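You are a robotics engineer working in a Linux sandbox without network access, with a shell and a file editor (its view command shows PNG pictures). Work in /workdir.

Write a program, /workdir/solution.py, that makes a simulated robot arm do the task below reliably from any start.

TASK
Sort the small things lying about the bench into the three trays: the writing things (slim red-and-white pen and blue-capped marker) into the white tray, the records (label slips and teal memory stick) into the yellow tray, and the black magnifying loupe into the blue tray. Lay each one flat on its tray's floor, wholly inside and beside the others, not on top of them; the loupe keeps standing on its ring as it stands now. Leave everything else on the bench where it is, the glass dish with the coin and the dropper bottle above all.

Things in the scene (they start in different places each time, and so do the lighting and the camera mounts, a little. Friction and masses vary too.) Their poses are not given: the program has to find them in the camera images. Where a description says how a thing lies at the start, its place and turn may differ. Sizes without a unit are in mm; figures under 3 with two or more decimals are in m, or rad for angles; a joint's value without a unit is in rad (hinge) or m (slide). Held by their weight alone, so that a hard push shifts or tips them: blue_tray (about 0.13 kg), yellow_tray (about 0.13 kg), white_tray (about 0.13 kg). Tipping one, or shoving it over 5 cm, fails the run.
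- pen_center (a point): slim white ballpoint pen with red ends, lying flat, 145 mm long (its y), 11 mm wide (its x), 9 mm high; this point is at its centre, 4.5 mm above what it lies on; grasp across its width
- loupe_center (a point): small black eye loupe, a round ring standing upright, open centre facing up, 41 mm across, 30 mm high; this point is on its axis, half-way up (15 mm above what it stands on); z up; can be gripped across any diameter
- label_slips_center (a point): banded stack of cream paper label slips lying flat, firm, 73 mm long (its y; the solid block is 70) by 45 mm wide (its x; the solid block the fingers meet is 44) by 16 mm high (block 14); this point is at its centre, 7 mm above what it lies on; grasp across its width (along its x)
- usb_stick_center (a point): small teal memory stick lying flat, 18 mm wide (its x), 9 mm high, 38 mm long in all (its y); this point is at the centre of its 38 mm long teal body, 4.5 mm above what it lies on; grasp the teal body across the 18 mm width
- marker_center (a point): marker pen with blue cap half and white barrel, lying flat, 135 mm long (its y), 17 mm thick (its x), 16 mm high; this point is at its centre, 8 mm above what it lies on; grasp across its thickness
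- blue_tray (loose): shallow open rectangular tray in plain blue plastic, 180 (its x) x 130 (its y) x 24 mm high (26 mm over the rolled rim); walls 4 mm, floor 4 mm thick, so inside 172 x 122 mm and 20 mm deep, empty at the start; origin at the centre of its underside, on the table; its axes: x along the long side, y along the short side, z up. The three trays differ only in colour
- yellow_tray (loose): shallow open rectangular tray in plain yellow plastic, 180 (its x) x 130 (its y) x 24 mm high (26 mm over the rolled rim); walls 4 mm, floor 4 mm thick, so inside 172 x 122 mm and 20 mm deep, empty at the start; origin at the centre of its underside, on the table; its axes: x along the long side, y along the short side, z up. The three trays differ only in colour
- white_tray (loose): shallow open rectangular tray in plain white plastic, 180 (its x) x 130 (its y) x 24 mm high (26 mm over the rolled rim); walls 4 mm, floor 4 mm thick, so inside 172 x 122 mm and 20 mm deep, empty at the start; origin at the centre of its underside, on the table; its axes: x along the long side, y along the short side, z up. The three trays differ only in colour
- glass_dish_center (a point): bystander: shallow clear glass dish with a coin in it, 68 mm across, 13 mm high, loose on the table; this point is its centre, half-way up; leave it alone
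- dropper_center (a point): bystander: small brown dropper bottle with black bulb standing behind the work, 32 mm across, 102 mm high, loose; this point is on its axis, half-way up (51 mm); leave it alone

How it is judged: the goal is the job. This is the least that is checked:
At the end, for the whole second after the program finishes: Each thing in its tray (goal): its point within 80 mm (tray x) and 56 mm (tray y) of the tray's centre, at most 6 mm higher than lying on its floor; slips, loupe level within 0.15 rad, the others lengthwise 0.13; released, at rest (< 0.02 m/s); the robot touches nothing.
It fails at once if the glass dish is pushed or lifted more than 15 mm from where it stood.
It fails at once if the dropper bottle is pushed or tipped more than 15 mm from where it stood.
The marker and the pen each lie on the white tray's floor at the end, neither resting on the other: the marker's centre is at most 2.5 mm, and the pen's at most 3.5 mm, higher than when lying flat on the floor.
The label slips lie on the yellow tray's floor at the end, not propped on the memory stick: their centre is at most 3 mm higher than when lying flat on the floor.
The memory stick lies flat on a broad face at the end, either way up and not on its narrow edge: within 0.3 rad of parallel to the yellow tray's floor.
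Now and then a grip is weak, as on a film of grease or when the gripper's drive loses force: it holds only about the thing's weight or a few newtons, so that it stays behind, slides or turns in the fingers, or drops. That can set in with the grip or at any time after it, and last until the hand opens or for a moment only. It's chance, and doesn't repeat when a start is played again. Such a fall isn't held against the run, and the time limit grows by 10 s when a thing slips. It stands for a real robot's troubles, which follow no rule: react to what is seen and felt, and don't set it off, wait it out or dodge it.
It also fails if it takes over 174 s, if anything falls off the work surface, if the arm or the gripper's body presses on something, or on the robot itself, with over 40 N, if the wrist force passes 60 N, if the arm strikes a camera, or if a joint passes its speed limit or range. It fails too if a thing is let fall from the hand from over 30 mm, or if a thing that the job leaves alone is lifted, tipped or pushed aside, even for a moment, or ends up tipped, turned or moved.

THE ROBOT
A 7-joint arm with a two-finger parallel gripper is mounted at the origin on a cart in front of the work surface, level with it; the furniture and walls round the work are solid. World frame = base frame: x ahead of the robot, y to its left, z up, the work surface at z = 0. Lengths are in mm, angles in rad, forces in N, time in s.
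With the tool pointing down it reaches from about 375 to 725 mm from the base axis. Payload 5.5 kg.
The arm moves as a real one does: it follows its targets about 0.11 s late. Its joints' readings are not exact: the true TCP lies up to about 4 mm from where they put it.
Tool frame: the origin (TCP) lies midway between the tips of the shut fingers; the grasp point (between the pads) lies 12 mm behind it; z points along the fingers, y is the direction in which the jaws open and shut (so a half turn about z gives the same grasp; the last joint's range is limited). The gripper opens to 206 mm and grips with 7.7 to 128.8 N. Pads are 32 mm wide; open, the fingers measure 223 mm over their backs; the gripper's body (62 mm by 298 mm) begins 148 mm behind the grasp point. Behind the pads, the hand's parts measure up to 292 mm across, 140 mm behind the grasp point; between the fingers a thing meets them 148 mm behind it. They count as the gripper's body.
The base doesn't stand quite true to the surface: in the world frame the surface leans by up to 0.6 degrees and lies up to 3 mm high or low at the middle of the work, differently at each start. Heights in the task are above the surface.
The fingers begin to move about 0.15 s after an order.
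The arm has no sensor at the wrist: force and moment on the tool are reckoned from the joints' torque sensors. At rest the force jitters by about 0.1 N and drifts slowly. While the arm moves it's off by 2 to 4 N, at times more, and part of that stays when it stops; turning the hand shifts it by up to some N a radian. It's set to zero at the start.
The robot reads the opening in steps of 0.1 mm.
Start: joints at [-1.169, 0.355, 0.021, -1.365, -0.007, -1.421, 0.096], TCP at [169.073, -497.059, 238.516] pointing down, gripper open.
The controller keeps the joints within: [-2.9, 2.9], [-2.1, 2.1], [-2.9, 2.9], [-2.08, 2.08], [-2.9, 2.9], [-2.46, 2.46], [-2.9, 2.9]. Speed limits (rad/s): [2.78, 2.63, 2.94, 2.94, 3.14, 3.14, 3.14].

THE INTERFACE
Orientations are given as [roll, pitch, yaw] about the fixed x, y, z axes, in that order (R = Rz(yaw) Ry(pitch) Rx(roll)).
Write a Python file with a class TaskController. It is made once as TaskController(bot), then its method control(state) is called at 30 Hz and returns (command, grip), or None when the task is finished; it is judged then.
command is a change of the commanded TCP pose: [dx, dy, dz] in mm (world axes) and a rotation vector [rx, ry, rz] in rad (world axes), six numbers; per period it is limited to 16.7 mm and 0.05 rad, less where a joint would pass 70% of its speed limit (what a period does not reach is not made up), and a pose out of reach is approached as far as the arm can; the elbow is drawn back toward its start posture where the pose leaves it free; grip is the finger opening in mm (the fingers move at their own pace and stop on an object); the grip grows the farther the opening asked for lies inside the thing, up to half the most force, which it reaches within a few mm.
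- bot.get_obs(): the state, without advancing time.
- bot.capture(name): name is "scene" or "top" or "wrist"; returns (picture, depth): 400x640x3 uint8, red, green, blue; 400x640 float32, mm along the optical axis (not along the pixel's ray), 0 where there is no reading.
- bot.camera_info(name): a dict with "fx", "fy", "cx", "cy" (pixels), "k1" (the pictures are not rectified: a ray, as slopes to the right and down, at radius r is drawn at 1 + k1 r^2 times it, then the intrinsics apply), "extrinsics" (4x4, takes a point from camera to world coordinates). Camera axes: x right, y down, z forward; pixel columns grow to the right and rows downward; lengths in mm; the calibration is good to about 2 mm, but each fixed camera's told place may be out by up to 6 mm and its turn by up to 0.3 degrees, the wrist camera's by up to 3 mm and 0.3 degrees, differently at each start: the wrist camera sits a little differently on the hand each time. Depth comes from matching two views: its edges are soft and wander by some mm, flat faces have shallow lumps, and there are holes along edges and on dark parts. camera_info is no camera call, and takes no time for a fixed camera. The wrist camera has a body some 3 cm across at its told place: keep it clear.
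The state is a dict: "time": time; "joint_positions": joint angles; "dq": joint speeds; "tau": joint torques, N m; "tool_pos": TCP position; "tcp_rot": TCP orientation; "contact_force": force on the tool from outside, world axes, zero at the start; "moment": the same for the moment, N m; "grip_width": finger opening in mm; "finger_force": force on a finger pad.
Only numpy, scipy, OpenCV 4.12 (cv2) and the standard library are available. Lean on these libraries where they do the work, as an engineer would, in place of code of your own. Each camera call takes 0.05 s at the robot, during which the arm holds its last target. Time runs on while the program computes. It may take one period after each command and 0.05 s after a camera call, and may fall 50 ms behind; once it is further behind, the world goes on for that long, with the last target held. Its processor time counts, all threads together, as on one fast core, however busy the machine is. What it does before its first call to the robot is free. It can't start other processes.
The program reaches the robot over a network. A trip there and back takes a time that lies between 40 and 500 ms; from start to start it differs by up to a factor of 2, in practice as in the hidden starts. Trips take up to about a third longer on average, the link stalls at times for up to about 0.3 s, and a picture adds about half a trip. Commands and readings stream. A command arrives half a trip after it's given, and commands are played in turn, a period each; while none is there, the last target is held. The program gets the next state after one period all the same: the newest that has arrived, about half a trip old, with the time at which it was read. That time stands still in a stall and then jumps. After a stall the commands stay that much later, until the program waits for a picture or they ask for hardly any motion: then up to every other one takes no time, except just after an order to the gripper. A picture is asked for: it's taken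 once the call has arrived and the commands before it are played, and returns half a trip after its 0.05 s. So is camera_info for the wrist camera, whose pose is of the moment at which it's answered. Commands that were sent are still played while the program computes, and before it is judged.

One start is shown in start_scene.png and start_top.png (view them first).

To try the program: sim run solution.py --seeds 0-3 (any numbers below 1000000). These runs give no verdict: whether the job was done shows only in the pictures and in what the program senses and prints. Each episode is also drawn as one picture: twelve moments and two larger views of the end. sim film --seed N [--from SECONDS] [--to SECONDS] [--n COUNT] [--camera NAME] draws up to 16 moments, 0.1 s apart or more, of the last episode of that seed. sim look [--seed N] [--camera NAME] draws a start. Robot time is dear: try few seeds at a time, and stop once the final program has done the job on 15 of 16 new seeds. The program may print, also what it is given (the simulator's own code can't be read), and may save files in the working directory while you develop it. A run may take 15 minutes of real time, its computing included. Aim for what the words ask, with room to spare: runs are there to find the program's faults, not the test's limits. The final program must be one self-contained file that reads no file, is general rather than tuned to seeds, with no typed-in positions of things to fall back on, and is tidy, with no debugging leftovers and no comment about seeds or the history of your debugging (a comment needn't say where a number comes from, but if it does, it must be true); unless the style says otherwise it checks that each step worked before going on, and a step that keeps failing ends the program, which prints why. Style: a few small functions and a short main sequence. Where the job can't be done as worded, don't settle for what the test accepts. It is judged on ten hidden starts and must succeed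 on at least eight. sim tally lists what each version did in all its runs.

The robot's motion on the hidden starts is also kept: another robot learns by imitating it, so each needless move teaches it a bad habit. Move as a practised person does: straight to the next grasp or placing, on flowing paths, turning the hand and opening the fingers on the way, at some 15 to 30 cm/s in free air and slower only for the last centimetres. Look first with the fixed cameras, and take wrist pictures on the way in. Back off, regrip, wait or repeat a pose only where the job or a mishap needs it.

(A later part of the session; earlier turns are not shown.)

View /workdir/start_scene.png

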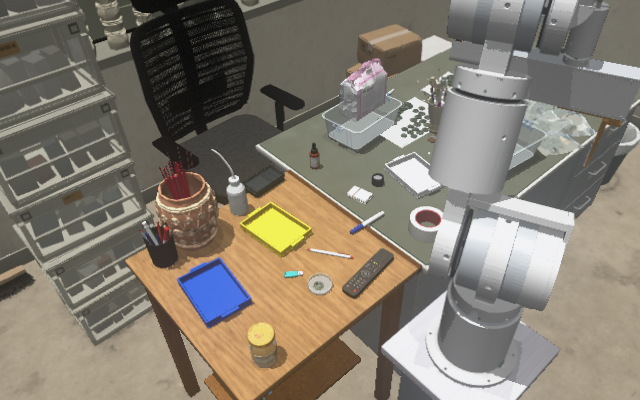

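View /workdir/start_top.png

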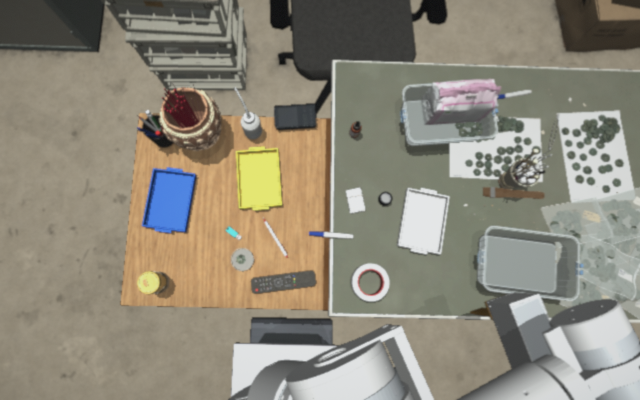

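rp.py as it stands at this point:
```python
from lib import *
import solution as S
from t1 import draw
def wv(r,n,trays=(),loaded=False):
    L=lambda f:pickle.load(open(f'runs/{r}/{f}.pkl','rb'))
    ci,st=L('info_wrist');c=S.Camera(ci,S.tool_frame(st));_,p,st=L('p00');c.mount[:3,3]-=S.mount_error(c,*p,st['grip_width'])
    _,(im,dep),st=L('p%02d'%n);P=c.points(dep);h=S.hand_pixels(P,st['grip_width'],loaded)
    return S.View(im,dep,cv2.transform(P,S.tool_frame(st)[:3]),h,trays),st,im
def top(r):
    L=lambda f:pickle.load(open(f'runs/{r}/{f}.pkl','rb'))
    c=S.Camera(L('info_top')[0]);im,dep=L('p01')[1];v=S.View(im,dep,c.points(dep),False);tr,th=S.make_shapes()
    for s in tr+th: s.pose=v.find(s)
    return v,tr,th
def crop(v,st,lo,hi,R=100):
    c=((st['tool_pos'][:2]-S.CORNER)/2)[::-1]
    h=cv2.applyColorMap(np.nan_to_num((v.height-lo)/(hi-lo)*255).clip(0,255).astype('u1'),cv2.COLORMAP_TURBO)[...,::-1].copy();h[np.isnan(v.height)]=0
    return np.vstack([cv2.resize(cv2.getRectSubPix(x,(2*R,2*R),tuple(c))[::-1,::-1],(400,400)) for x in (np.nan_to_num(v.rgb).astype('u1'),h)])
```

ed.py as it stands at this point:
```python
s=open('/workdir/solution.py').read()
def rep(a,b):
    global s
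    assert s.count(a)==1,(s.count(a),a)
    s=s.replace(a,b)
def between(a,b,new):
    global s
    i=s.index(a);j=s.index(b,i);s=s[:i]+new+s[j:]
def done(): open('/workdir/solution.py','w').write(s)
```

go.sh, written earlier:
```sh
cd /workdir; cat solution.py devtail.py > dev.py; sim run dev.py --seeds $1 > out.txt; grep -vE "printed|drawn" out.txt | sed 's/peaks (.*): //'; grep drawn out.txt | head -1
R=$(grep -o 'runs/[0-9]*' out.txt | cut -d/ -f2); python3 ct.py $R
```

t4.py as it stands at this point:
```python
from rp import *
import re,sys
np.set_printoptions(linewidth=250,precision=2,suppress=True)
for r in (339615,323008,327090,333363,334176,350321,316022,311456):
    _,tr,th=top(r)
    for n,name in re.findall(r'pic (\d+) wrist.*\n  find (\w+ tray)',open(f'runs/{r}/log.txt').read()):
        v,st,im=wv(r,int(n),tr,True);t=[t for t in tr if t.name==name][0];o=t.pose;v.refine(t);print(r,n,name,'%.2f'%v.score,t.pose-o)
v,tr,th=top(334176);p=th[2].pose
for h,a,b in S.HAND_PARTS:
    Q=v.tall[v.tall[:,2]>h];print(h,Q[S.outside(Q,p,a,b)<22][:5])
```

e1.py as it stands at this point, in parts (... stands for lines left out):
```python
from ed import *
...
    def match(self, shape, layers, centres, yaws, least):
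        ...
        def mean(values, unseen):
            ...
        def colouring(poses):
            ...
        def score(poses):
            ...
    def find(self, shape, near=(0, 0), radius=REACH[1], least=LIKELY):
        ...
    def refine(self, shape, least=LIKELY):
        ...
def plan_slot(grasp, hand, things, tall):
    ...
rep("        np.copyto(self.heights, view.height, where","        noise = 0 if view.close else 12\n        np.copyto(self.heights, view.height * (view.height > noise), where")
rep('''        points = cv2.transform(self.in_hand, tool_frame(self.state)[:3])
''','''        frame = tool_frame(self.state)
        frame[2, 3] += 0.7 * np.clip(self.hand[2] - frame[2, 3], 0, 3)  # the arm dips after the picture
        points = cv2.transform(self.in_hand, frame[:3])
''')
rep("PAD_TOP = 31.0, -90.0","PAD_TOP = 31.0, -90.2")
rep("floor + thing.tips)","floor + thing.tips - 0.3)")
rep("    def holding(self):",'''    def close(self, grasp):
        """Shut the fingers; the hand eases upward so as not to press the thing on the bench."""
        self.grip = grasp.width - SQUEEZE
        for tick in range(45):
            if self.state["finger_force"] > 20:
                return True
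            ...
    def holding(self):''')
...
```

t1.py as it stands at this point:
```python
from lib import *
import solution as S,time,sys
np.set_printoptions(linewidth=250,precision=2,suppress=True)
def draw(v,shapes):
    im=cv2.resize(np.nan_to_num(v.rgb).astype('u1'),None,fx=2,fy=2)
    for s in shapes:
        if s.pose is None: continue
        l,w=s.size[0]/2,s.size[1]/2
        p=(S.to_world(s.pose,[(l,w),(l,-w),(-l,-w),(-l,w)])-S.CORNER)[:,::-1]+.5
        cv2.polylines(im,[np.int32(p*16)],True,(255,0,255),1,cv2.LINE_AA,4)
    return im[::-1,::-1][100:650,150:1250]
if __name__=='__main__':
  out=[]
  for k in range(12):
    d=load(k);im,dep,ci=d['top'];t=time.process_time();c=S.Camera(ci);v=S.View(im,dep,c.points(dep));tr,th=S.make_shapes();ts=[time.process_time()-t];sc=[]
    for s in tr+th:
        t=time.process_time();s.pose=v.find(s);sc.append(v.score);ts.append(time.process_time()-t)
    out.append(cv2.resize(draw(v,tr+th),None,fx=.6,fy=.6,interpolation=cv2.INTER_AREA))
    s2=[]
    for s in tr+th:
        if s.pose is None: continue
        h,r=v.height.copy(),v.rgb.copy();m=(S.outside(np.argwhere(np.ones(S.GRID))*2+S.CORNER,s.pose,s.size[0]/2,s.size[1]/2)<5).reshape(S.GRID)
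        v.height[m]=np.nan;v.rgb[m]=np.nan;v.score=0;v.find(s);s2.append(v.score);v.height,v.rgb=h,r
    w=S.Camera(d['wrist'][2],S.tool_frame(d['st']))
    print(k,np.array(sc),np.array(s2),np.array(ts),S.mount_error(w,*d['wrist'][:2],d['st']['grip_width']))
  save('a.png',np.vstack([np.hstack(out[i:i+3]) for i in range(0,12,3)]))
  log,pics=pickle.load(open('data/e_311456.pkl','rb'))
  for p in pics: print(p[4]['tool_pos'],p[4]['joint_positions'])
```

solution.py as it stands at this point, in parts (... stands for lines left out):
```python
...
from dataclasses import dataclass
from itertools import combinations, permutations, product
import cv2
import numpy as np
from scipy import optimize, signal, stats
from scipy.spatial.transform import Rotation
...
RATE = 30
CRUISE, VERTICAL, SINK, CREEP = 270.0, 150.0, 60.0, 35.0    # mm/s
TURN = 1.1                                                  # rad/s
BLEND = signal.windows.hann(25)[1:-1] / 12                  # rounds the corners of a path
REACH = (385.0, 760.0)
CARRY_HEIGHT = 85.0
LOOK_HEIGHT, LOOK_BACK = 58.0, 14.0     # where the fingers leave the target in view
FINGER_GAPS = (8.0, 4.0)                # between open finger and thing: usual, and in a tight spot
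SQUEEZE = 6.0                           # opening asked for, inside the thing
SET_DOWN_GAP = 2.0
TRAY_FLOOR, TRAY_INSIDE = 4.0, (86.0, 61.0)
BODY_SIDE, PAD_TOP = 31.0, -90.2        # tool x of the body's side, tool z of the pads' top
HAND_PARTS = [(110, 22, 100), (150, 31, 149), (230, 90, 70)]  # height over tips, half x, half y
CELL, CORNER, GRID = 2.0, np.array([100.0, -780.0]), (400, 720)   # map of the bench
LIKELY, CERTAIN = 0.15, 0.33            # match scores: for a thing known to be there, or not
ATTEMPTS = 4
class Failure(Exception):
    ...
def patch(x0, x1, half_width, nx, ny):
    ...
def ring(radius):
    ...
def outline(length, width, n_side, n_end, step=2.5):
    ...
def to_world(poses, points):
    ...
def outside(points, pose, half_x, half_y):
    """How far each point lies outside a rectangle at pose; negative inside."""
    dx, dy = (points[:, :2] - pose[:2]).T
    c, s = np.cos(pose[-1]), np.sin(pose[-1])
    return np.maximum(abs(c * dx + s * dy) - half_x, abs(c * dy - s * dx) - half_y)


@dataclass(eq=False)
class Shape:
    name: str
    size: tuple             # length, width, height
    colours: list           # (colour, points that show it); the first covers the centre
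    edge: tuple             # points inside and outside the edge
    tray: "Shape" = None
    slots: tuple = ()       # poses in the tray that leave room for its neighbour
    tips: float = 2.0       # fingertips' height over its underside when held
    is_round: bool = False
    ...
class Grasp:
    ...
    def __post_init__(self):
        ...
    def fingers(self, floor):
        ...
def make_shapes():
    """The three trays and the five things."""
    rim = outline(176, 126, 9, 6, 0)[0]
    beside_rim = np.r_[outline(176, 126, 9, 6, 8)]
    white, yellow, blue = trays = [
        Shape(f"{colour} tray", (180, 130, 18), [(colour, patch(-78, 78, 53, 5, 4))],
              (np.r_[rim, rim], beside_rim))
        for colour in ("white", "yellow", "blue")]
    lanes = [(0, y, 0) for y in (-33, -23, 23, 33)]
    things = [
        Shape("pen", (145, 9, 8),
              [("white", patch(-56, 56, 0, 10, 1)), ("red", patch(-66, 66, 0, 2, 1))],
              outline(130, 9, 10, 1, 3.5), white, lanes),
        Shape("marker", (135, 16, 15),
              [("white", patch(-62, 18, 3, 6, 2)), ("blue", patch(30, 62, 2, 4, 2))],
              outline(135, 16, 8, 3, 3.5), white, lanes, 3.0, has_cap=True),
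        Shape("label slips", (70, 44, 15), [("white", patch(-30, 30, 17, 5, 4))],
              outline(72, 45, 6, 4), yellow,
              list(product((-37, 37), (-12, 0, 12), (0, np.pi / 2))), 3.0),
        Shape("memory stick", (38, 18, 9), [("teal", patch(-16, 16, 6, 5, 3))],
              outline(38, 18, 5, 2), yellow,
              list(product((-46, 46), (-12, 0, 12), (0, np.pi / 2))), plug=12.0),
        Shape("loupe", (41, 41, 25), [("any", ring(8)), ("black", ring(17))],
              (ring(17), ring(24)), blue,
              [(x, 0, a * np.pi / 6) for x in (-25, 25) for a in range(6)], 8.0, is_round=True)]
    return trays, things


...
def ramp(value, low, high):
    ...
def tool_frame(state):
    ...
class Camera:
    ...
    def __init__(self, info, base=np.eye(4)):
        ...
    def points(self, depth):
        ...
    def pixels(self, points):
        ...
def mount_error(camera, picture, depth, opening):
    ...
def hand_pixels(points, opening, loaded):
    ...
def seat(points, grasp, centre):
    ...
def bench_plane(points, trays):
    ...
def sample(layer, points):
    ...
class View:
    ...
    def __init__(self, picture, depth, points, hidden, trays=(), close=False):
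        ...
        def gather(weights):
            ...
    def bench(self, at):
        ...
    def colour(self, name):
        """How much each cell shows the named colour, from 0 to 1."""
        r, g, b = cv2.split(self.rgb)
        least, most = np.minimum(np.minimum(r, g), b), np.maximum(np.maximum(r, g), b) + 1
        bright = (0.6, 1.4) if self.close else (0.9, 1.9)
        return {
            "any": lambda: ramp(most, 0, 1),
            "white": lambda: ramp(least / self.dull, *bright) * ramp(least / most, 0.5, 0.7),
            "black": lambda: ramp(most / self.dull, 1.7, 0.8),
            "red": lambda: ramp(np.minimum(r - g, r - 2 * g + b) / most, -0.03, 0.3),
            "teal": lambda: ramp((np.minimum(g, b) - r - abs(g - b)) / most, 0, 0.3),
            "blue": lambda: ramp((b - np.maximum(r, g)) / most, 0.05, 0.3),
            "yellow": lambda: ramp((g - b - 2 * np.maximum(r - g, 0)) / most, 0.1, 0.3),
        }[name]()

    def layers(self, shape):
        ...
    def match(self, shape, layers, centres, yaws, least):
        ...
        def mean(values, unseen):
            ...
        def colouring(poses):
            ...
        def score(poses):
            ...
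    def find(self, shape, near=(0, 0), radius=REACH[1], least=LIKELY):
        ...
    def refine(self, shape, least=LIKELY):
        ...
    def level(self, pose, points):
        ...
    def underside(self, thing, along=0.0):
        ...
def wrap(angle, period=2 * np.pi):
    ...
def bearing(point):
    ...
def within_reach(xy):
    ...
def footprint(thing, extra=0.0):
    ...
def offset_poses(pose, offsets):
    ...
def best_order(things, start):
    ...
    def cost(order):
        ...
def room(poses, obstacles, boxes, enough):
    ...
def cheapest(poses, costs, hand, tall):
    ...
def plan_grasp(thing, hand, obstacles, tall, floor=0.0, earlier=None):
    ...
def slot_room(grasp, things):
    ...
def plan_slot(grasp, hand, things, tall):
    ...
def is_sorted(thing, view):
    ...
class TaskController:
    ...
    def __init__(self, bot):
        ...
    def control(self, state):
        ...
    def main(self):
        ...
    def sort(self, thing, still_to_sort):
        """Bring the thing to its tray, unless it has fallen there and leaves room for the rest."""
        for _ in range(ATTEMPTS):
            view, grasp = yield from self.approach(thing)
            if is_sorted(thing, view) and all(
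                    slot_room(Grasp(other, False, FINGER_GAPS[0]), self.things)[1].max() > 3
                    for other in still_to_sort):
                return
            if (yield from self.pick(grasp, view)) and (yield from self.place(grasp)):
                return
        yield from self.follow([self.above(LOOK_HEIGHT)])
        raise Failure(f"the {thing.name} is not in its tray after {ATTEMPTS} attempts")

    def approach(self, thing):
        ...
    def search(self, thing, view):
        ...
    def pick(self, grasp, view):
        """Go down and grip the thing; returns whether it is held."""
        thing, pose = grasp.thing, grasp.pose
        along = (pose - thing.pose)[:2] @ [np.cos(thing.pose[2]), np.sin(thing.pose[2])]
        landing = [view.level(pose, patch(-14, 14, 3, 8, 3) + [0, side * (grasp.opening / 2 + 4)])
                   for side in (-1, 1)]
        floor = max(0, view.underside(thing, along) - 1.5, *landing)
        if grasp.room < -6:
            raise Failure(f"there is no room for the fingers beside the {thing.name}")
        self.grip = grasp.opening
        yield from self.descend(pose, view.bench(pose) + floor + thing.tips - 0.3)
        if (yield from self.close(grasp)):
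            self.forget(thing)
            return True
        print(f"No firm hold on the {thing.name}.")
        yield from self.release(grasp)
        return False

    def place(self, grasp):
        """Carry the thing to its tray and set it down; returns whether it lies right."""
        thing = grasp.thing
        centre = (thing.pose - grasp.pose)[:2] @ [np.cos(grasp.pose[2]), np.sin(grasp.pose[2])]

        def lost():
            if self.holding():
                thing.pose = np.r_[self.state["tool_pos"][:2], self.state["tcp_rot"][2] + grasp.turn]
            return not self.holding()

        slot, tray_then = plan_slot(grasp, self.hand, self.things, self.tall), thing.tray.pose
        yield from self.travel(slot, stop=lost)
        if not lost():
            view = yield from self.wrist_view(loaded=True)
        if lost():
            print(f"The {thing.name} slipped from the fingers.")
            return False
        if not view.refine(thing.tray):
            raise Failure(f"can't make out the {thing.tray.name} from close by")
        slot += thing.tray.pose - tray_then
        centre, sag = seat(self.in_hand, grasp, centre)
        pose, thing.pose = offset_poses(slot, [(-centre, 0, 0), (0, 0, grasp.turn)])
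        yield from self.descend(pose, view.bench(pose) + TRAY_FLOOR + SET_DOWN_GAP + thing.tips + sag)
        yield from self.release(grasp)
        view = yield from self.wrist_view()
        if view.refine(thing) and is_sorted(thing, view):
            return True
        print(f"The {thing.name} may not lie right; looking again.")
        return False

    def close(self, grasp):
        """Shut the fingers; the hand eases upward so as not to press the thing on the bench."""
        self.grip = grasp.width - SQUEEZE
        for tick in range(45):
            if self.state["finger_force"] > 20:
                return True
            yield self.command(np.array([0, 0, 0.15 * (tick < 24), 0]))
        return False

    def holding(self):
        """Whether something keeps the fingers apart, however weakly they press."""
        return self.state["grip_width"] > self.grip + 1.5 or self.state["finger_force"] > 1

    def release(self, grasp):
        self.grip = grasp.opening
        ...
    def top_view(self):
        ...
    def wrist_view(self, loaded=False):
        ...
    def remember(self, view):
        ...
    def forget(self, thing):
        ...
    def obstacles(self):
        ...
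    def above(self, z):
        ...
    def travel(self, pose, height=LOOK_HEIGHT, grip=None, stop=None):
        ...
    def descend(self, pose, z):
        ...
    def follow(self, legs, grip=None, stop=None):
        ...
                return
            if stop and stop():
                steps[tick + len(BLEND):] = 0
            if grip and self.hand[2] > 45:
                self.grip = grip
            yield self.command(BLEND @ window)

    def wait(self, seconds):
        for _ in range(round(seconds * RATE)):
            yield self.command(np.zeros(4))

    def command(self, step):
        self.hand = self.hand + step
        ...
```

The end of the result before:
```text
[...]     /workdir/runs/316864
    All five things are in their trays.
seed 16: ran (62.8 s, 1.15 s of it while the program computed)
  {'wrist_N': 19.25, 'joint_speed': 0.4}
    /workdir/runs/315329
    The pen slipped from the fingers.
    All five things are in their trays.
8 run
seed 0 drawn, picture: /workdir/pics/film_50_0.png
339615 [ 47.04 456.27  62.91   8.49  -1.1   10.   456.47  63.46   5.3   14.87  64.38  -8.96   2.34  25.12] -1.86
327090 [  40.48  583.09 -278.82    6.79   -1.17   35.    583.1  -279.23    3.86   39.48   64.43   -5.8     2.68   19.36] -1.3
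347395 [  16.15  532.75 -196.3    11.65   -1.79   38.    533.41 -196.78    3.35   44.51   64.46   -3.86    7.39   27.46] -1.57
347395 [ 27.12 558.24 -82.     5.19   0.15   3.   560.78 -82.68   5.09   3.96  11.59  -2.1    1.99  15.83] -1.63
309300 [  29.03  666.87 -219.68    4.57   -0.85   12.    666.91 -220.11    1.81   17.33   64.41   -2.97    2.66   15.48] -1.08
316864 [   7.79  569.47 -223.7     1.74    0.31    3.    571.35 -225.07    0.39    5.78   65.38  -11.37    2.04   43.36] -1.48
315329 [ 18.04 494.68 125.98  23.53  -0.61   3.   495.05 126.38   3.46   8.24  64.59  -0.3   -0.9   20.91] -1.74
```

```bash
cd /workdir; sed -n '27,$p' runs/309300/log.txt; T(){ awk -v a=$2 -v b=$3 '$1>a&&$1<b&&NR%2' runs/$1/trace.txt | cut -d' ' -f1-14; echo; }; T 316864 7.0 8.4; T 347395 26.6 27.9;T 347395 15.4 16.5;  T 339615 46.4 47.4; grep -A2 "find pen" runs/{316864,347395,315329}/log.txt -h; awk '$6==3 && $10<20' runs/315329/trace.txt | cut -d' ' -f1-14| awk 'NR%3==0' | head -20
```

View /workdir/pics/film_50_14.png

```text
pic 7 wrist t 23.99 [ 552.64 -425.04    9.31] w 85.9 f 0.0
  find label slips 0.59 [ 551.88 -424.54    1.68] d [-1.19  0.53  0.03] under 3.2 bench 0.8
pic 8 wrist t 27.07 [ 658.35 -202.21   55.38] w 34.0 f 0.0
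  find memory stick 0.85 [ 666.87 -219.68    2.29] d [-1.31 -6.45  0.05] under 0.2 bench 0.7
descend [ 666.87 -219.68   -0.85] 2.5 from [ 659.48 -202.26   58.     -0.9 ]
pic 9 wrist t 32.05 [ 467.84 -405.91   56.22] w 17.3 f 64.4
  find yellow tray 0.50 [ 517.37 -429.17    0.08] d [ 1.13 -0.54  0.  ] under 4.4 bench 0.8
  seat memory stick ends False gap 8.0 room 4.0 centre 0.0 -> 0.0 sag 0.0
descend [ 470.6  -420.67   -1.49] 8.6 from [ 468.42 -406.17   58.     -1.5 ]
pic 10 wrist t 34.00 [ 470.19 -420.59    7.59] w 33.9 f 0.0
  find memory stick 0.11 None d None under 0.0 
pic 11 wrist t 36.27 [ 470.83 -405.56   58.09] w 34.0 f 0.0
  find memory stick 0.33 None d None under 0.0 
  find memory stick 0.33 None d None under 0.0 
pic 12 wrist t 38.62 [ 469.47 -406.93  220.01] w 34.0 f 0.0
  find memory stick 0.36 [ 471.97 -421.78    1.6 ] d [ 1.37 -1.1   3.1 ] under 4.1 bench 0.1
pic 13 wrist t 40.83 [ 471.78 -408.24   58.73] w 34.0 f 0.0
  find memory stick 0.28 None d None under 0.0 
  find memory stick 0.28 None d None under 0.0 
pic 14 wrist t 43.08 [ 471.43 -407.91  220.02] w 34.0 f 0.0
  find memory stick 0.33 [ 471.78 -420.92    1.61] d [-0.19  0.86  0.01] under 4.2 bench 0.1
pic 15 wrist t 45.27 [ 471.55 -407.53   58.75] w 34.0 f 0.0
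  find memory stick 0.31 None d None under 0.0 
  find memory stick 0.31 None d None under 0.0 
pic 16 wrist t 47.61 [ 470.97 -406.93  219.77] w 34.0 f 0.0
  find memory stick 0.37 [ 472.01 -420.54    1.58] d [ 0.23  0.38 -0.03] under 4.3 bench 0.0
pic 17 wrist t 49.79 [ 472.33 -407.18   58.85] w 34.0 f 0.0
  find memory stick 0.27 None d None under 0.0 
  find memory stick 0.27 None d None under 0.0 
pic 18 wrist t 52.12 [ 471.72 -406.57  219.79] w 34.0 f 0.0
  find memory stick 0.34 [ 471.51 -421.79    1.68] d [-0.51 -1.25  0.11] under 4.3 bench 0.1
7.03 569.47 -223.70 -1.27 0.31 3.00 568.36 -223.81 2.33 25.04 0.00 -3.05 0.16 2.58
7.11 569.47 -223.70 -0.97 0.31 3.00 569.82 -223.81 2.28 25.04 0.00 -2.40 -0.07 2.53
7.19 569.47 -223.70 -0.67 0.31 3.00 570.48 -224.16 1.59 25.04 0.00 -2.31 -0.54 2.45
7.26 569.47 -223.70 -0.37 0.31 3.00 569.77 -224.39 0.46 25.04 0.00 -2.12 -0.89 2.13
7.32 569.47 -223.70 -0.07 0.31 3.00 568.92 -224.30 -0.61 25.04 0.00 -2.66 -0.98 2.04
7.39 569.47 -223.70 0.23 0.31 3.00 567.99 -223.82 -1.72 25.04 0.00 -2.48 -1.11 2.11
7.46 569.47 -223.70 0.53 0.31 3.00 567.42 -223.38 -2.31 25.04 0.00 -2.72 -0.88 1.88
7.53 569.47 -223.70 0.83 0.31 3.00 567.65 -223.28 -2.32 25.04 0.00 -2.97 -0.69 1.95
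7.58 569.47 -223.70 1.13 0.31 3.00 568.27 -223.46 -1.97 25.04 0.00 -3.00 -0.50 2.01
7.65 569.47 -223.70 1.43 0.31 3.00 569.47 -223.88 -1.21 16.37 0.00 -3.18 -0.42 1.79
7.69 569.47 -223.70 1.73 0.31 3.00 570.05 -224.08 -0.81 8.88 11.79 -3.30 -0.55 1.49
7.79 569.47 -223.70 1.74 0.31 3.00 571.35 -225.07 0.39 5.78 65.38 -11.37 2.04 43.36
7.86 569.47 -223.70 1.87 0.31 3.00 572.02 -225.51 0.96 5.35 55.93 -6.85 -0.32 12.85
7.92 569.47 -223.70 2.43 0.31 3.00 572.12 -225.37 1.14 5.35 53.20 -3.45 -1.00 3.73
7.97 569.47 -223.70 3.81 0.31 3.00 572.03 -225.04 1.14 5.35 53.40 -3.76 -0.88 4.04
8.05 569.47 -223.70 6.45 0.31 3.00 572.02 -224.87 1.16 5.35 53.18 -3.19 -1.03 3.17
8.12 569.47 -223.70 10.62 0.31 3.00 571.41 -224.46 1.25 5.35 52.67 -2.97 -0.54 1.63
8.17 569.47 -223.70 16.45 0.31 3.00 570.99 -224.26 1.34 5.35 52.50 -2.94 -0.65 1.37
8.26 569.47 -223.70 23.82 0.31 3.00 570.36 -224.08 1.61 5.35 52.42 -2.66 -0.53 1.39
8.32 569.51 -223.61 32.44 0.31 3.00 570.14 -224.08 1.89 5.35 52.42 -2.64 -0.59 1.17
8.37 569.75 -223.13 41.86 0.31 3.00 570.07 -224.11 2.02 5.35 52.42 -2.51 -0.57 1.27

26.62 558.24 -82.00 3.20 0.15 3.00 556.56 -82.30 2.57 25.04 0.00 2.40 -1.40 1.82
26.69 558.24 -82.00 3.50 0.15 3.00 556.04 -82.24 2.24 25.04 0.00 2.03 -1.40 1.33
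26.74 558.24 -82.00 3.80 0.15 3.00 556.31 -82.25 2.31 25.04 0.00 1.67 -1.55 1.38
26.81 558.24 -82.00 4.10 0.15 3.00 557.31 -82.30 2.74 22.04 0.00 1.34 -1.66 0.87
26.88 558.24 -82.00 4.40 0.15 3.00 558.63 -82.35 3.40 8.88 1.19 1.59 -1.45 0.58
26.89 558.24 -82.00 4.70 0.15 3.00 558.75 -82.36 3.48 8.02 13.08 1.46 -1.21 1.06
26.89 558.24 -82.00 5.00 0.15 3.00 558.75 -82.36 3.48 8.02 13.08 1.46 -1.21 1.06
27.09 558.24 -82.00 5.16 0.15 3.00 560.70 -82.67 4.99 4.49 3.03 3.27 -0.83 8.58
27.16 558.24 -82.00 5.29 0.15 3.00 560.97 -82.71 5.23 3.64 11.65 -0.63 -0.56 9.40
27.22 558.24 -82.00 5.84 0.15 3.00 561.03 -82.70 5.32 3.42 10.67 -1.23 -0.88 9.98
27.28 558.24 -82.00 7.23 0.15 3.00 561.08 -82.63 5.43 3.21 7.06 0.17 -1.44 6.07
27.35 558.24 -82.00 9.86 0.15 3.00 561.10 -82.61 5.54 3.21 4.26 1.74 -1.00 3.51
27.42 558.24 -82.00 14.04 0.15 3.00 560.93 -82.55 5.68 3.10 1.72 2.56 -0.96 2.08
27.48 558.24 -82.00 19.86 0.15 3.00 560.26 -82.45 5.75 3.10 1.03 2.56 -0.73 1.32
27.55 558.24 -81.98 27.23 0.15 3.00 559.48 -82.33 5.91 3.00 0.04 2.75 -0.86 0.71
27.62 558.25 -81.83 35.77 0.15 3.00 558.44 -82.23 6.42 3.00 0.00 2.94 -0.65 0.82
27.68 558.28 -81.38 44.84 0.15 3.00 557.36 -82.14 7.06 3.00 0.00 3.21 -0.91 0.98
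27.75 558.34 -80.57 53.64 0.15 3.00 556.05 -82.03 8.81 3.00 0.00 3.33 -0.86 -0.33
27.82 558.41 -79.43 61.46 0.15 3.00 555.46 -81.98 13.22 3.00 0.00 2.52 -0.75 -1.12
27.88 558.50 -78.06 67.84 0.15 3.00 555.85 -82.05 20.54 3.00 0.00 1.89 -0.74 -1.54

15.46 532.75 -196.30 3.40 -1.79 38.00 533.49 -196.31 4.01 60.03 0.00 1.59 2.56 1.34
15.53 532.75 -196.30 3.70 -1.79 38.00 533.42 -196.16 3.80 60.03 0.00 1.38 2.61 1.13
15.58 532.75 -196.30 4.00 -1.79 38.00 533.32 -196.01 3.64 60.03 0.00 1.43 2.25 0.98
15.64 532.75 -196.30 4.30 -1.79 38.00 533.20 -195.94 3.51 60.03 0.00 1.41 2.35 1.00
15.72 532.75 -196.30 4.60 -1.79 38.00 533.07 -196.25 3.45 59.71 0.00 1.46 2.48 0.80
15.78 532.75 -196.30 4.90 -1.79 38.00 533.09 -196.45 3.43 49.65 0.00 1.71 2.51 0.73
15.85 532.75 -196.30 5.06 -1.79 38.00 533.14 -196.56 3.41 44.51 64.40 1.00 3.47 4.33
15.92 532.75 -196.30 5.19 -1.79 38.00 533.21 -196.61 3.40 44.51 64.41 -0.11 4.58 9.85
15.98 532.75 -196.30 5.75 -1.79 38.00 533.27 -196.67 3.38 44.51 64.43 -1.39 5.39 15.04
16.06 532.75 -196.30 7.13 -1.79 38.00 533.33 -196.72 3.37 44.51 64.44 -2.45 6.32 20.62
16.10 532.75 -196.30 9.77 -1.79 38.00 533.37 -196.74 3.35 44.51 64.45 -3.06 6.79 23.79
16.18 532.75 -196.30 13.94 -1.79 38.00 533.44 -196.81 3.36 44.51 64.44 -2.31 5.73 18.99
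16.25 532.75 -196.30 19.77 -1.79 38.00 533.61 -196.86 3.47 44.51 64.38 1.27 2.55 -0.16
16.32 532.76 -196.29 27.14 -1.79 38.00 533.19 -196.67 4.06 44.83 17.61 2.36 2.18 -1.14
16.38 532.81 -196.10 35.74 -1.79 38.00 531.31 -196.11 5.68 44.94 15.39 2.46 2.06 -1.17
16.45 533.05 -195.26 45.06 -1.79 38.00 528.87 -195.48 9.88 44.94 15.21 1.75 2.73 -2.09

46.44 456.27 62.91 5.43 -1.10 10.00 456.80 62.92 6.14 31.99 0.00 -2.15 -0.19 0.32
46.50 456.27 62.91 5.73 -1.10 10.00 456.79 63.00 5.98 31.99 0.00 -2.26 -0.33 0.25
46.58 456.27 62.91 6.03 -1.10 10.00 456.63 63.10 5.77 31.99 0.00 -1.80 -0.25 0.28
46.64 456.27 62.91 6.33 -1.10 10.00 456.43 63.18 5.61 31.99 0.00 -1.74 -0.34 0.58
46.71 456.27 62.91 6.63 -1.10 10.00 456.31 63.28 5.50 31.67 0.00 -1.80 -0.49 0.52
46.75 456.27 62.91 6.93 -1.10 10.00 456.29 63.36 5.44 26.43 0.00 -1.67 -0.54 0.36
46.84 456.27 62.91 7.23 -1.10 10.00 456.34 63.51 5.38 14.87 64.43 -2.84 -1.27 9.09
46.91 456.27 62.91 7.27 -1.10 10.00 456.38 63.47 5.36 14.87 64.41 -4.87 1.29 13.68
46.97 456.27 62.91 7.57 -1.10 10.00 456.44 63.47 5.33 14.87 64.42 -5.24 1.62 17.16
47.04 456.27 62.91 8.49 -1.10 10.00 456.47 63.46 5.30 14.87 64.38 -8.96 2.34 25.12
47.09 456.27 62.91 10.45 -1.10 10.00 456.53 63.47 5.30 14.87 64.41 -8.67 2.53 22.70
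47.17 456.27 62.91 13.83 -1.10 10.00 456.72 63.47 5.38 14.87 64.40 -3.79 0.90 7.60
47.24 456.27 62.91 18.83 -1.10 10.00 456.88 63.41 5.48 14.77 64.39 -1.91 0.13 -0.22
47.31 456.27 62.92 25.45 -1.10 10.00 456.71 63.11 6.13 14.77 64.39 -1.20 0.32 -0.52
47.38 456.29 63.05 33.47 -1.10 10.00 454.98 62.46 7.88 14.77 64.39 -0.94 0.22 -1.25

  find pen 0.52 [ 574.99 -220.42    0.3 ] d None under -2.9 bench -1.8
  find marker 0.49 [521.42 100.63   2.77] d None under -0.1 bench 0.7
  find label slips 0.55 [ 510.1  -292.55    0.63] d None under -1.6 bench -2.3
--
  find pen 0.82 [ 569.47 -223.7     0.31] d [-5.51 -3.28  0.01] under 0.3 bench -3.7
descend [ 569.47 -223.7     0.31] -1.9 from [ 561.62 -224.58   58.      0.3 ]
pic 3 wrist t 10.94 [647.75 -66.69  58.49] w 5.3 f 52.4
--
  find pen 0.44 [653.   -67.38   0.1 ] d [-1.79 -1.08 -0.02] under 4.1 bench -3.6
pic 5 wrist t 16.52 [635.65  93.38  58.42] w 57.0 f 0.0
  find loupe 0.72 [638.16 102.49   0.  ] d [-0.11 -5.32 -0.01] under -0.4 bench -1.4
--
  find pen 0.50 [563.32 -80.67   0.16] d None under -3.0 bench 3.0
  find marker 0.46 [456.2   33.49   1.18] d None under 1.0 bench 3.4
  find label slips 0.61 [ 541.68 -195.28    1.35] d None under 0.7 bench 2.9
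--
  find pen 0.88 [558.24 -82.     0.15] d [-5.07 -1.32 -0.01] under -0.1 bench 0.7
descend [558.24 -82.     0.15] 2.5 from [549.51 -82.96  58.     0.16]
pic 9 wrist t 30.07 [545.88 -85.93  58.51] w 25.0 f 0.0
  find pen 0.85 [555.36 -81.01   0.14] d [-4.91  1.44 -0.02] under -0.0 bench -0.0
descend [555.36 -81.01   0.14] 1.7 from [546.42 -84.57  58.     0.15]
pic 10 wrist t 35.75 [587.4  368.3   58.54] w 7.7 f 63.5
--
  find pen 0.42 [591.88 365.24   0.11] d [-0.42 -0.86 -0.02] under 4.2 bench 0.4
pic 12 wrist t 40.37 [553.43 249.92  58.19] w 78.0 f 0.0
  find memory stick 0.83 [560.34 246.02   1.32] d [-6.35 -3.83 -0.1 ] under -0.1 bench 0.6
--
  find pen 0.60 [496.91 124.13   2.54] d None under -0.7 bench 1.2
  find marker 0.51 [ 419.1  -144.08    1.88] d None under -1.1 bench 3.7
  find label slips 0.54 [528.37 208.7    0.44] d None under -2.8 bench 0.4
--
  find pen 0.84 [494.68 125.98   2.53] d [-2.22  1.85 -0.01] under -0.1 bench 1.2
descend [494.68 125.98  -0.61] 2.9 from [485.34 132.02  58.    -0.6 ]
pic 6 wrist t 21.11 [478.76 132.64  58.19] w 25.0 f 0.0
  find pen 0.84 [489.79 126.32   2.52] d [-0.47  1.42  3.13] under 0.1 bench 0.8
descend [489.79 126.32  -0.62] 2.6 from [478.8  132.94  58.    -0.61]
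pic 7 wrist t 26.10 [523.39 362.49  57.46] w 8.1 f 63.7
--
  find pen 0.43 [537.59 360.28   0.05] d [ 0.86 -1.98 -0.03] under 4.3 bench 0.5
pic 9 wrist t 31.08 [514.57 201.78  57.89] w 60.0 f 0.0
  find label slips 0.74 [522.95 211.02   0.48] d [-5.42  2.32  0.04] under -1.0 bench 0.3
17.57 494.68 125.98 5.32 -0.61 3.00 494.97 126.17 3.58 8.99 29.01 0.26 -0.76 1.53
17.66 494.68 125.98 5.45 -0.61 3.00 494.99 126.30 3.55 8.24 63.77 0.56 -0.97 3.91
17.78 494.68 125.98 6.57 -0.61 3.00 495.01 126.34 3.51 8.24 64.06 -0.78 -1.50 10.85
17.89 494.68 125.98 10.03 -0.61 3.00 495.03 126.37 3.48 8.24 64.31 -1.85 -2.31 16.49
17.97 494.68 125.98 16.91 -0.61 3.00 495.05 126.40 3.46 8.24 64.48 -2.05 -2.54 20.05
18.08 494.68 126.00 27.40 -0.61 3.00 495.03 126.38 3.49 8.24 64.21 2.49 -0.83 12.42
18.18 494.75 126.52 40.62 -0.61 3.00 493.33 126.28 4.20 8.24 63.70 1.40 -0.07 -0.03
18.28 495.10 129.33 54.63 -0.60 3.00 490.26 124.90 8.11 5.56 0.00 0.94 -0.98 -1.78
18.38 496.05 136.81 67.05 -0.58 3.00 490.55 124.68 17.47 3.32 0.00 0.58 0.17 -2.13
18.49 497.72 150.00 76.31 -0.54 3.00 493.45 125.42 32.44 3.00 0.00 0.61 0.73 -1.20
18.58 499.85 166.86 81.89 -0.49 3.00 495.40 126.04 46.39 3.00 0.00 1.03 -1.01 -0.53
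18.66 501.91 183.17 84.35 -0.45 3.00 496.44 127.38 57.23 3.00 0.00 0.46 -1.17 1.05
18.77 503.41 195.06 84.96 -0.41 3.00 498.51 135.05 71.65 3.00 0.00 -0.06 -2.68 -0.07
18.87 504.19 201.22 85.00 -0.39 3.00 500.53 148.32 79.63 3.00 0.00 1.35 -2.69 -0.66
18.98 504.45 203.21 85.00 -0.39 3.00 503.53 172.03 86.76 3.00 0.00 0.67 0.17 1.70
19.07 504.48 203.46 85.00 -0.39 3.00 504.96 188.81 88.67 3.00 0.00 0.96 1.20 0.65
23.03 489.79 126.32 4.91 -0.62 3.00 490.31 126.14 3.55 8.24 63.75 -0.19 -0.94 -0.62
23.13 489.79 126.32 5.24 -0.62 3.00 490.36 125.99 3.54 8.13 63.71 -0.18 -0.84 -0.37
23.23 489.79 126.32 6.98 -0.62 3.00 490.36 125.96 3.53 8.13 63.71 -0.02 -0.91 -0.39
23.33 489.79 126.32 11.49 -0.62 3.00 490.04 125.91 3.53 8.13 63.73 0.75 -0.91 -0.40
```

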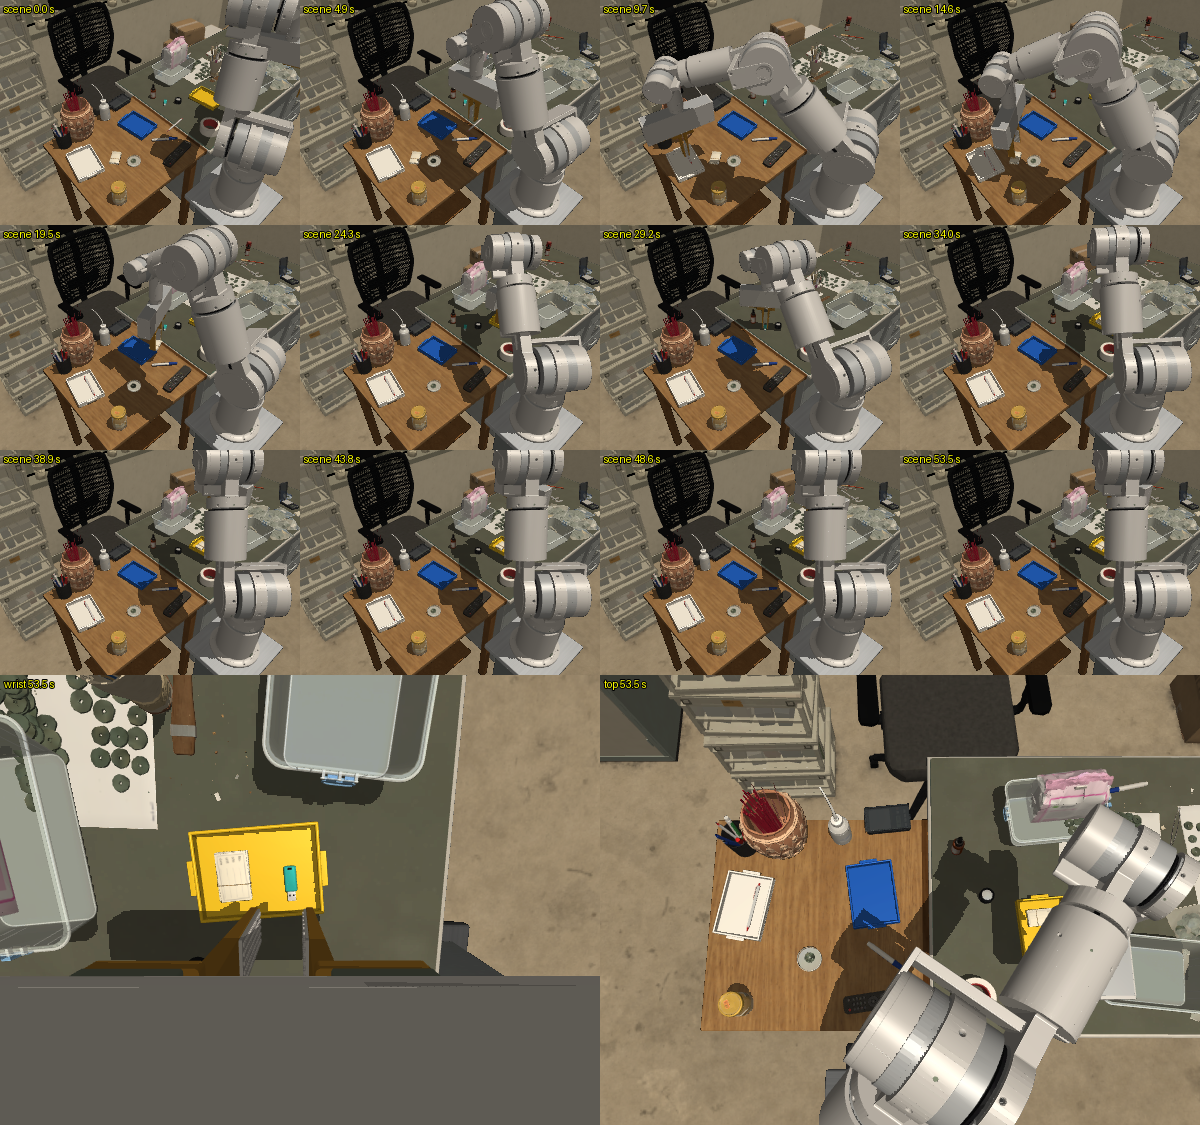

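```bash
cd /workdir; cat > t5.py <<'E'
from rp import *
import re,os
np.set_printoptions(linewidth=250,precision=0,suppress=True)
for r in sorted(os.listdir('runs')):
    v,tr,th=top(r);t=open(f'runs/{r}/log.txt').read()
    col=lambda v,p,x=0:np.nanmedian([S.sample(c,S.to_world(p,S.patch(x-6,x+6,2,5,3))) for c in cv2.split(v.rgb)],1).astype(int)
    o=[col(v,th[3].pose),col(v,tr[1].pose),col(v,th[1].pose,45),col(v,th[2].pose),'|']
    for name,x in (('memory stick',0),('yellow tray',0),('marker',35),('label slips',0)):
        m=re.search(r'pic (\d+) wrist.*\n  find %s \S+ \[(.*?)\]'%name,t)
        if m: o.append(col(wv(r,int(m[1]),tr)[0],np.array(m[2].split(),float),x).clip(0))
    print(r,*o)
E
python3 t5.py 2>/dev/null
```

```text
309300 [ 94 208 196] [244 228 110] [41 53 93] [243 240 229] | [ 36 108 101] [243 235 176] [204 192 171]
311311 [ 99 218 212] [235 236 117] [ 60  79 150] [235 236 236] | [ 10 164 159] [205 187  10] [26 46 99] [243 242 241]
311456 [ 74 162 155] [243 232 107] [ 53  75 146] [241 239 228] | [ 11 146 139] [190 179 165] [ 38  66 145] [242 236 221]
315329 [104 227 220] [232 235 114] [ 60  81 155] [232 235 236] | [ 26 223 215] [234 217  10] [45 51 84] [221 213 188]
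316022 [106 226 215] [227 230 110] [ 59  81 153] [227 231 234] | [ 10 185 172] [234 236  12] [ 41  75 161] [246 246 246]
316864 [112 226 221] [226 228 131] [ 88  97 168] [227 229 229] | [ 40 170 161] [0 0 0] [50 55 97] [220 212 187]
319392 [106 226 212] [229 233 110] [ 65  85 152] [230 234 235] | [ 10 143 129] [209 161  10] [26 40 81] [219 200 167]
323008 [ 91 203 191] [241 225 104] [ 55  76 143] [242 240 229] | [ 10 201 189] [155 132  10] [ 49  87 190] [247 247 246]
327090 [ 97 212 206] [243 228 114] [ 58  79 149] [243 242 235] | [18 84 80] [118  97  10] [33 49 93] [124 117 103]
333363 [ 99 206 203] [209 210  98] [ 74  84 143] [209 209 210] | [ 10 222 215] [198 196  10] [ 39  74 168] [214 211 206]
334176 [ 92 209 200] [221 223 107] [ 49  71 138] [222 224 224] | [ 13 140 134] [242 236 220] [ 48  85 187] [150 140 125]
339615 [ 94 208 197] [244 233 113] [ 60  79 143] [243 240 230] | [ 18 102  98] [244 229  10] [27 43 86] [189 180 162]
347395 [107 208 197] [242 234 120] [ 82  88 138] [241 240 230] | [ 34 117 111] [169 137  10] [42 51 97] [247 246 242]
349253 [108 229 222] [230 233 107] [ 62  87 166] [230 233 235] | [ 27 195 185] [238 235  10] [ 46  56 107] [189 177 156]
350321 [ 93 205 186] [242 237 114] [ 62  77 134] [242 240 222] | [ 26 200 181] [244 231  10] [47 55 98] [243 238 216]
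```

```bash
cd /workdir; python3 - <<'E'
from rp import *
o=[]
for n in (8,9,10,11,12):
    v,st,im=wv(309300,n);o.append(cv2.resize(im[120:300,240:360],None,fx=3,fy=3));print(im[200:250:8,303].tolist())
save('a.png',np.hstack(o))
E
head -11 runs/309300/log.txt; for n in pen marker label memory loupe; do echo $n $(grep -h "find $n.*d None" runs/*/log.txt | grep -oE " 0\.[0-9]+ \[" | tr -d '[' | sort); done
```

View /workdir/a.png

```text
[[36, 108, 101], [40, 108, 101], [36, 104, 97], [111, 107, 100], [88, 85, 77], [88, 83, 70], [116, 110, 90]]
[[246, 223, 10], [232, 199, 18], [102, 119, 98], [92, 122, 104], [85, 113, 97], [77, 111, 96], [71, 109, 96]]
[[245, 223, 10], [183, 169, 84], [103, 160, 140], [90, 208, 190], [88, 114, 97], [81, 111, 96], [74, 110, 95]]
[[101, 207, 187], [97, 202, 181], [95, 118, 98], [143, 128, 113], [139, 125, 112], [152, 118, 10], [149, 116, 10]]
[[243, 218, 33], [245, 221, 10], [145, 112, 19], [96, 79, 54], [91, 76, 55], [87, 74, 55], [82, 72, 55]]
pic 0 wrist t 0.36 [ 168.97 -496.66  238.1 ] w 205.5 f 0.0
pic 1 top t 0.63 [ 168.97 -496.67  238.1 ] w 205.5 f 0.0
  find white tray 0.46 [588.49 408.2    2.98] d None under 2.9 bench 0.5
  find yellow tray 0.36 [ 520.22 -426.78    0.1 ] d None under 5.0 bench 4.1
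  find blue tray 0.53 [623.13  48.76   0.15] d None under 3.6 bench 2.3
  find pen 0.51 [ 487.99 -116.49    1.69] d None under -5.0 bench 2.5
  find marker 0.34 [445.22   6.08   4.09] d None under -0.8 bench 1.7
  find label slips 0.54 [514.76 275.16   2.26] d None under 1.7 bench 0.8
  find memory stick 0.62 [ 668.18 -213.23    2.24] d None under -1.9 bench 3.7
  find loupe 0.54 [ 616.69 -271.      0.02] d None under -1.0 bench 3.7
pic 2 wrist t 4.66 [ 483.96 -102.96   57.49] w 25.0 f 0.0
pen 0.48 0.49 0.50 0.51 0.52 0.52 0.53 0.54 0.55 0.57 0.58 0.58 0.60 0.62 0.65
marker 0.34 0.44 0.46 0.47 0.48 0.49 0.49 0.51 0.51 0.51 0.52 0.56 0.57 0.57 0.60
label 0.54 0.54 0.55 0.56 0.56 0.56 0.56 0.57 0.60 0.61 0.61 0.61 0.62 0.63 0.63
memory 0.38 0.42 0.46 0.49 0.49 0.50 0.50 0.57 0.57 0.58 0.60 0.61 0.62 0.65 0.71
loupe 0.54 0.61 0.61 0.61 0.62 0.65 0.66 0.66 0.69 0.70 0.70 0.71 0.71 0.72 0.77
```

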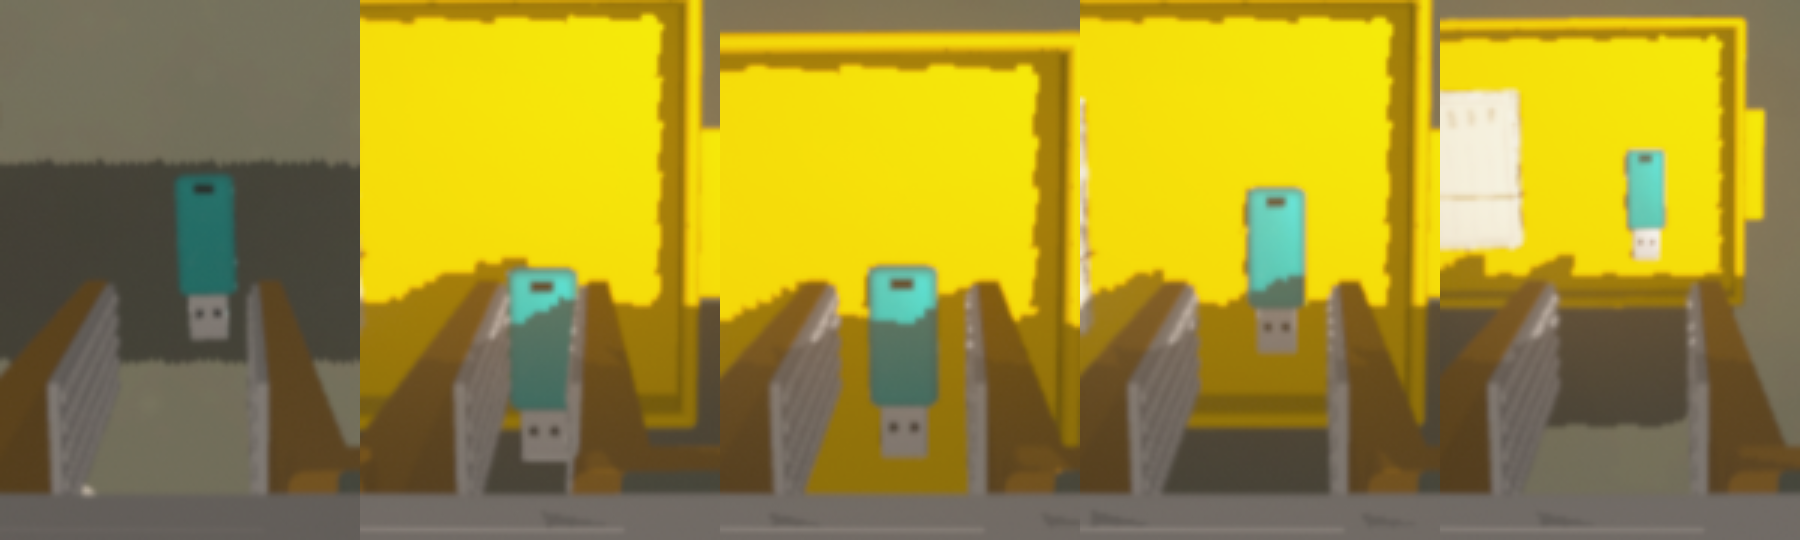

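```bash
cd /workdir; cat > e2.py <<'E'
from ed import *
rep("ramp((np.minimum(g, b) - r - abs(g - b)) / most, 0, 0.3)","ramp((g - r) / most, 0.07, vivid) * ramp(abs(g - b) / most, 0.32, 0.2)")
rep("/ most, 0.05, 0.3)","/ most, 0.03, vivid - 0.05)")
rep("bright = (0.6, 1.4) if self.close else (0.9, 1.9)","bright, vivid = ((0.6, 1.4), 0.22) if self.close else ((0.9, 1.9), 0.4)")
between("SQUEEZE =","SET_DOWN_GAP","")
rep("    is_round: bool","    squeeze: float = 5.0    # how far inside it the fingers are asked to go\n    is_round: bool")
rep("white, lanes),","white, lanes, 1.6, squeeze=1.2),")
rep("floor + thing.tips - 0.3)","floor + thing.tips)")
between("    def close(self","    def holding","")
between("        if (yield from self.close","    def place",'''        self.grip = grasp.width - thing.squeeze
        self.forget(thing)
        yield from self.wait(0.17, rising=3.0)      # so as not to press the thing on the bench

''')
rep('"""Go down and grip the thing; returns whether it is held."""','"""Go down and shut the fingers on the thing."""')
rep("            if (yield from self.pick(grasp, view)) and (yield from self.place(grasp)):","            yield from self.pick(grasp, view)\n            if (yield from self.place(grasp)):")
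rep("def wait(self, seconds):","def wait(self, seconds, rising=0.0):");rep("np.zeros(4))","np.array([0, 0, rising / RATE, 0]))")
rep('self.grip + 1.5 or self.state["finger_force"] > 1','self.grip + 0.5 or self.state["finger_force"] > 0.01')
rep('"""Carry the thing to its tray and set it down; returns whether it lies right."""','"""Carry the thing to its tray, watching the grip, and set it down; True if it lies right."""')
done()
E
python3 e2.py && sed -i 's/c.points(dep));tr/c.points(dep),False);tr/' t1.py && python3 t1.py | head -12 | cut -c1-90 && bash go.sh 13-15,17-21; grep -B2 "seat pen" $(grep -o '/workdir/runs/[0-9]*' out.txt | sed 's/$/\/log.txt/') -h | grep -v find
```

```text
0 [0.44 0.47 0.49 0.6  0.56 0.58 0.58 0.69] [0.2  0.   0.   0.21 0.21 0.18 0.   0.32] [0.0
1 [0.47 0.45 0.51 0.5  0.54 0.56 0.59 0.64] [0.16 0.04 0.   0.22 0.16 0.18 0.   0.32] [0.0
2 [0.49 0.44 0.48 0.5  0.57 0.57 0.59 0.65] [0.21 0.03 0.   0.25 0.16 0.17 0.   0.34] [0.0
3 [0.46 0.4  0.5  0.51 0.54 0.58 0.6  0.57] [0.19 0.   0.   0.29 0.12 0.28 0.   0.38] [0.0
4 [0.49 0.53 0.49 0.56 0.58 0.58 0.61 0.64] [0.13 0.03 0.   0.3  0.11 0.2  0.   0.3 ] [0.0
5 [0.47 0.39 0.52 0.54 0.57 0.6  0.59 0.74] [0.18 0.   0.   0.28 0.13 0.23 0.   0.34] [0.0
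6 [0.44 0.51 0.49 0.58 0.49 0.54 0.6  0.75] [0.21 0.   0.   0.27 0.1  0.22 0.   0.31] [0.0
7 [0.47 0.53 0.52 0.53 0.51 0.57 0.59 0.74] [0.19 0.   0.   0.13 0.15 0.18 0.   0.31] [0.0
8 [0.47 0.49 0.41 0.44 0.51 0.55 0.61 0.59] [0.21 0.   0.   0.29 0.28 0.2  0.   0.34] [0.0
9 [0.44 0.42 0.56 0.57 0.51 0.57 0.68 0.7 ] [0.19 0.   0.   0.26 0.15 0.23 0.   0.31] [0.0
10 [0.47 0.52 0.47 0.55 0.52 0.61 0.59 0.49] [0.14 0.   0.   0.26 0.16 0.29 0.   0.32] [0.
11 [0.48 0.42 0.48 0.6  0.48 0.51 0.5  0.64] [0.21 0.   0.   0.25 0.21 0.26 0.   0.36] [0.
seed 13: ran (63.68 s, 1.34 s of it while the program computed)
  {'wrist_N': 19.66, 'joint_speed': 0.38}
    /workdir/runs/347395
    The pen slipped from the fingers.
    The pen slipped from the fingers.
    All five things are in their trays.
seed 14: ran (56.23 s, 1.16 s of it while the program computed)
  {'wrist_N': 18.55, 'joint_speed': 0.45}
    /workdir/runs/309300
    All five things are in their trays.
seed 15: ran (55.01 s, 1.32 s of it while the program computed)
  {'wrist_N': 3.24, 'joint_speed': 0.4}
    /workdir/runs/316864
    All five things are in their trays.
seed 17: ran (61.15 s, 0.96 s of it while the program computed)
  {'wrist_N': 20.83, 'joint_speed': 0.42}
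    /workdir/runs/333455
    The loupe slipped from the fingers.
    All five things are in their trays.
seed 18: ran (60.4 s, 1.27 s of it while the program computed)
  {'wrist_N': 9.71, 'joint_speed': 0.44}
    /workdir/runs/298878
    All five things are in their trays.
seed 19: ran (59.46 s, 0.99 s of it while the program computed)
  {'wrist_N': 6.64, 'joint_speed': 0.21}
    /workdir/runs/312998
    All five things are in their trays.
seed 20: ran (55.36 s, 1.19 s of it while the program computed)
  {'wrist_N': 4.35, 'joint_speed': 0.41}
    /workdir/runs/337645
    All five things are in their trays.
seed 21: ran (56.79 s, 0.51 s of it while the program computed)
  {'wrist_N': 3.07, 'joint_speed': 0.33}
    /workdir/runs/350672
    All five things are in their trays.
8 run
seed 13 drawn, picture: /workdir/pics/film_58_13.png
347395 [  15.85  532.82 -195.86   18.25   -1.8    39.    533.33 -195.31    3.09   44.62   64.22   -3.02    5.67   20.88] -1.57
309300 [  28.62  666.77 -219.18   17.63   -0.85   13.    667.   -219.68    2.14   17.33   64.41   -5.54    3.07   20.72] -1.08
309300 [ 17.42 514.44 266.6   19.09  -0.88  39.   514.95 266.33   0.88  44.62  64.39  -2.91   0.18  15.16] -1.54
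333455 [  43.33  673.8  -194.52   24.58    0.55   39.    674.82 -193.71    2.4    44.62   64.45   -3.28    2.07   23.3 ] -1.09
298878 [  51.44  485.17 -224.49   27.63   -1.13   36.    484.48 -224.66    8.05   39.16   64.51   -2.57    1.45   16.96] -1.65
pic 11 wrist t 39.62 [587.62 368.12  58.52] w 8.3 f 25.1
  seat pen ends False gap 8.0 room 4.0 centre 0.0 -> 0.0 sag 0.7
--
pic 3 wrist t 10.40 [570.56 386.78  58.13] w 8.8 f 42.4
  seat pen ends False gap 8.0 room 4.0 centre -0.0 -> -0.0 sag 0.0
--
pic 3 wrist t 10.12 [647.06 -67.6   58.39] w 8.3 f 25.2
  seat pen ends False gap 8.0 room 4.0 centre 0.0 -> 0.0 sag 1.0
--
pic 3 wrist t 10.20 [462.66 335.78  58.03] w 8.8 f 42.0
  seat pen ends False gap 8.0 room 4.0 centre 0.0 -> 0.0 sag 0.4
--
pic 3 wrist t 10.01 [599.68 -44.64  57.93] w 8.3 f 22.8
  seat pen ends False gap 8.0 room 4.0 centre -0.0 -> -0.0 sag 1.0
--
pic 15 wrist t 54.42 [464.54 402.58  58.05] w 8.7 f 39.3
  seat pen ends False gap 8.0 room 4.0 centre 0.0 -> 0.0 sag 0.0
--
pic 3 wrist t 9.77 [636.68 -75.22  58.31] w 8.7 f 37.7
  seat pen ends False gap 8.0 room 4.0 centre -0.0 -> -0.0 sag 0.0
--
pic 6 wrist t 19.68 [608.33  71.34  58.36] w 8.6 f 34.5
  seat pen ends False gap 8.0 room 4.0 centre -0.0 -> -0.0 sag 0.2
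```

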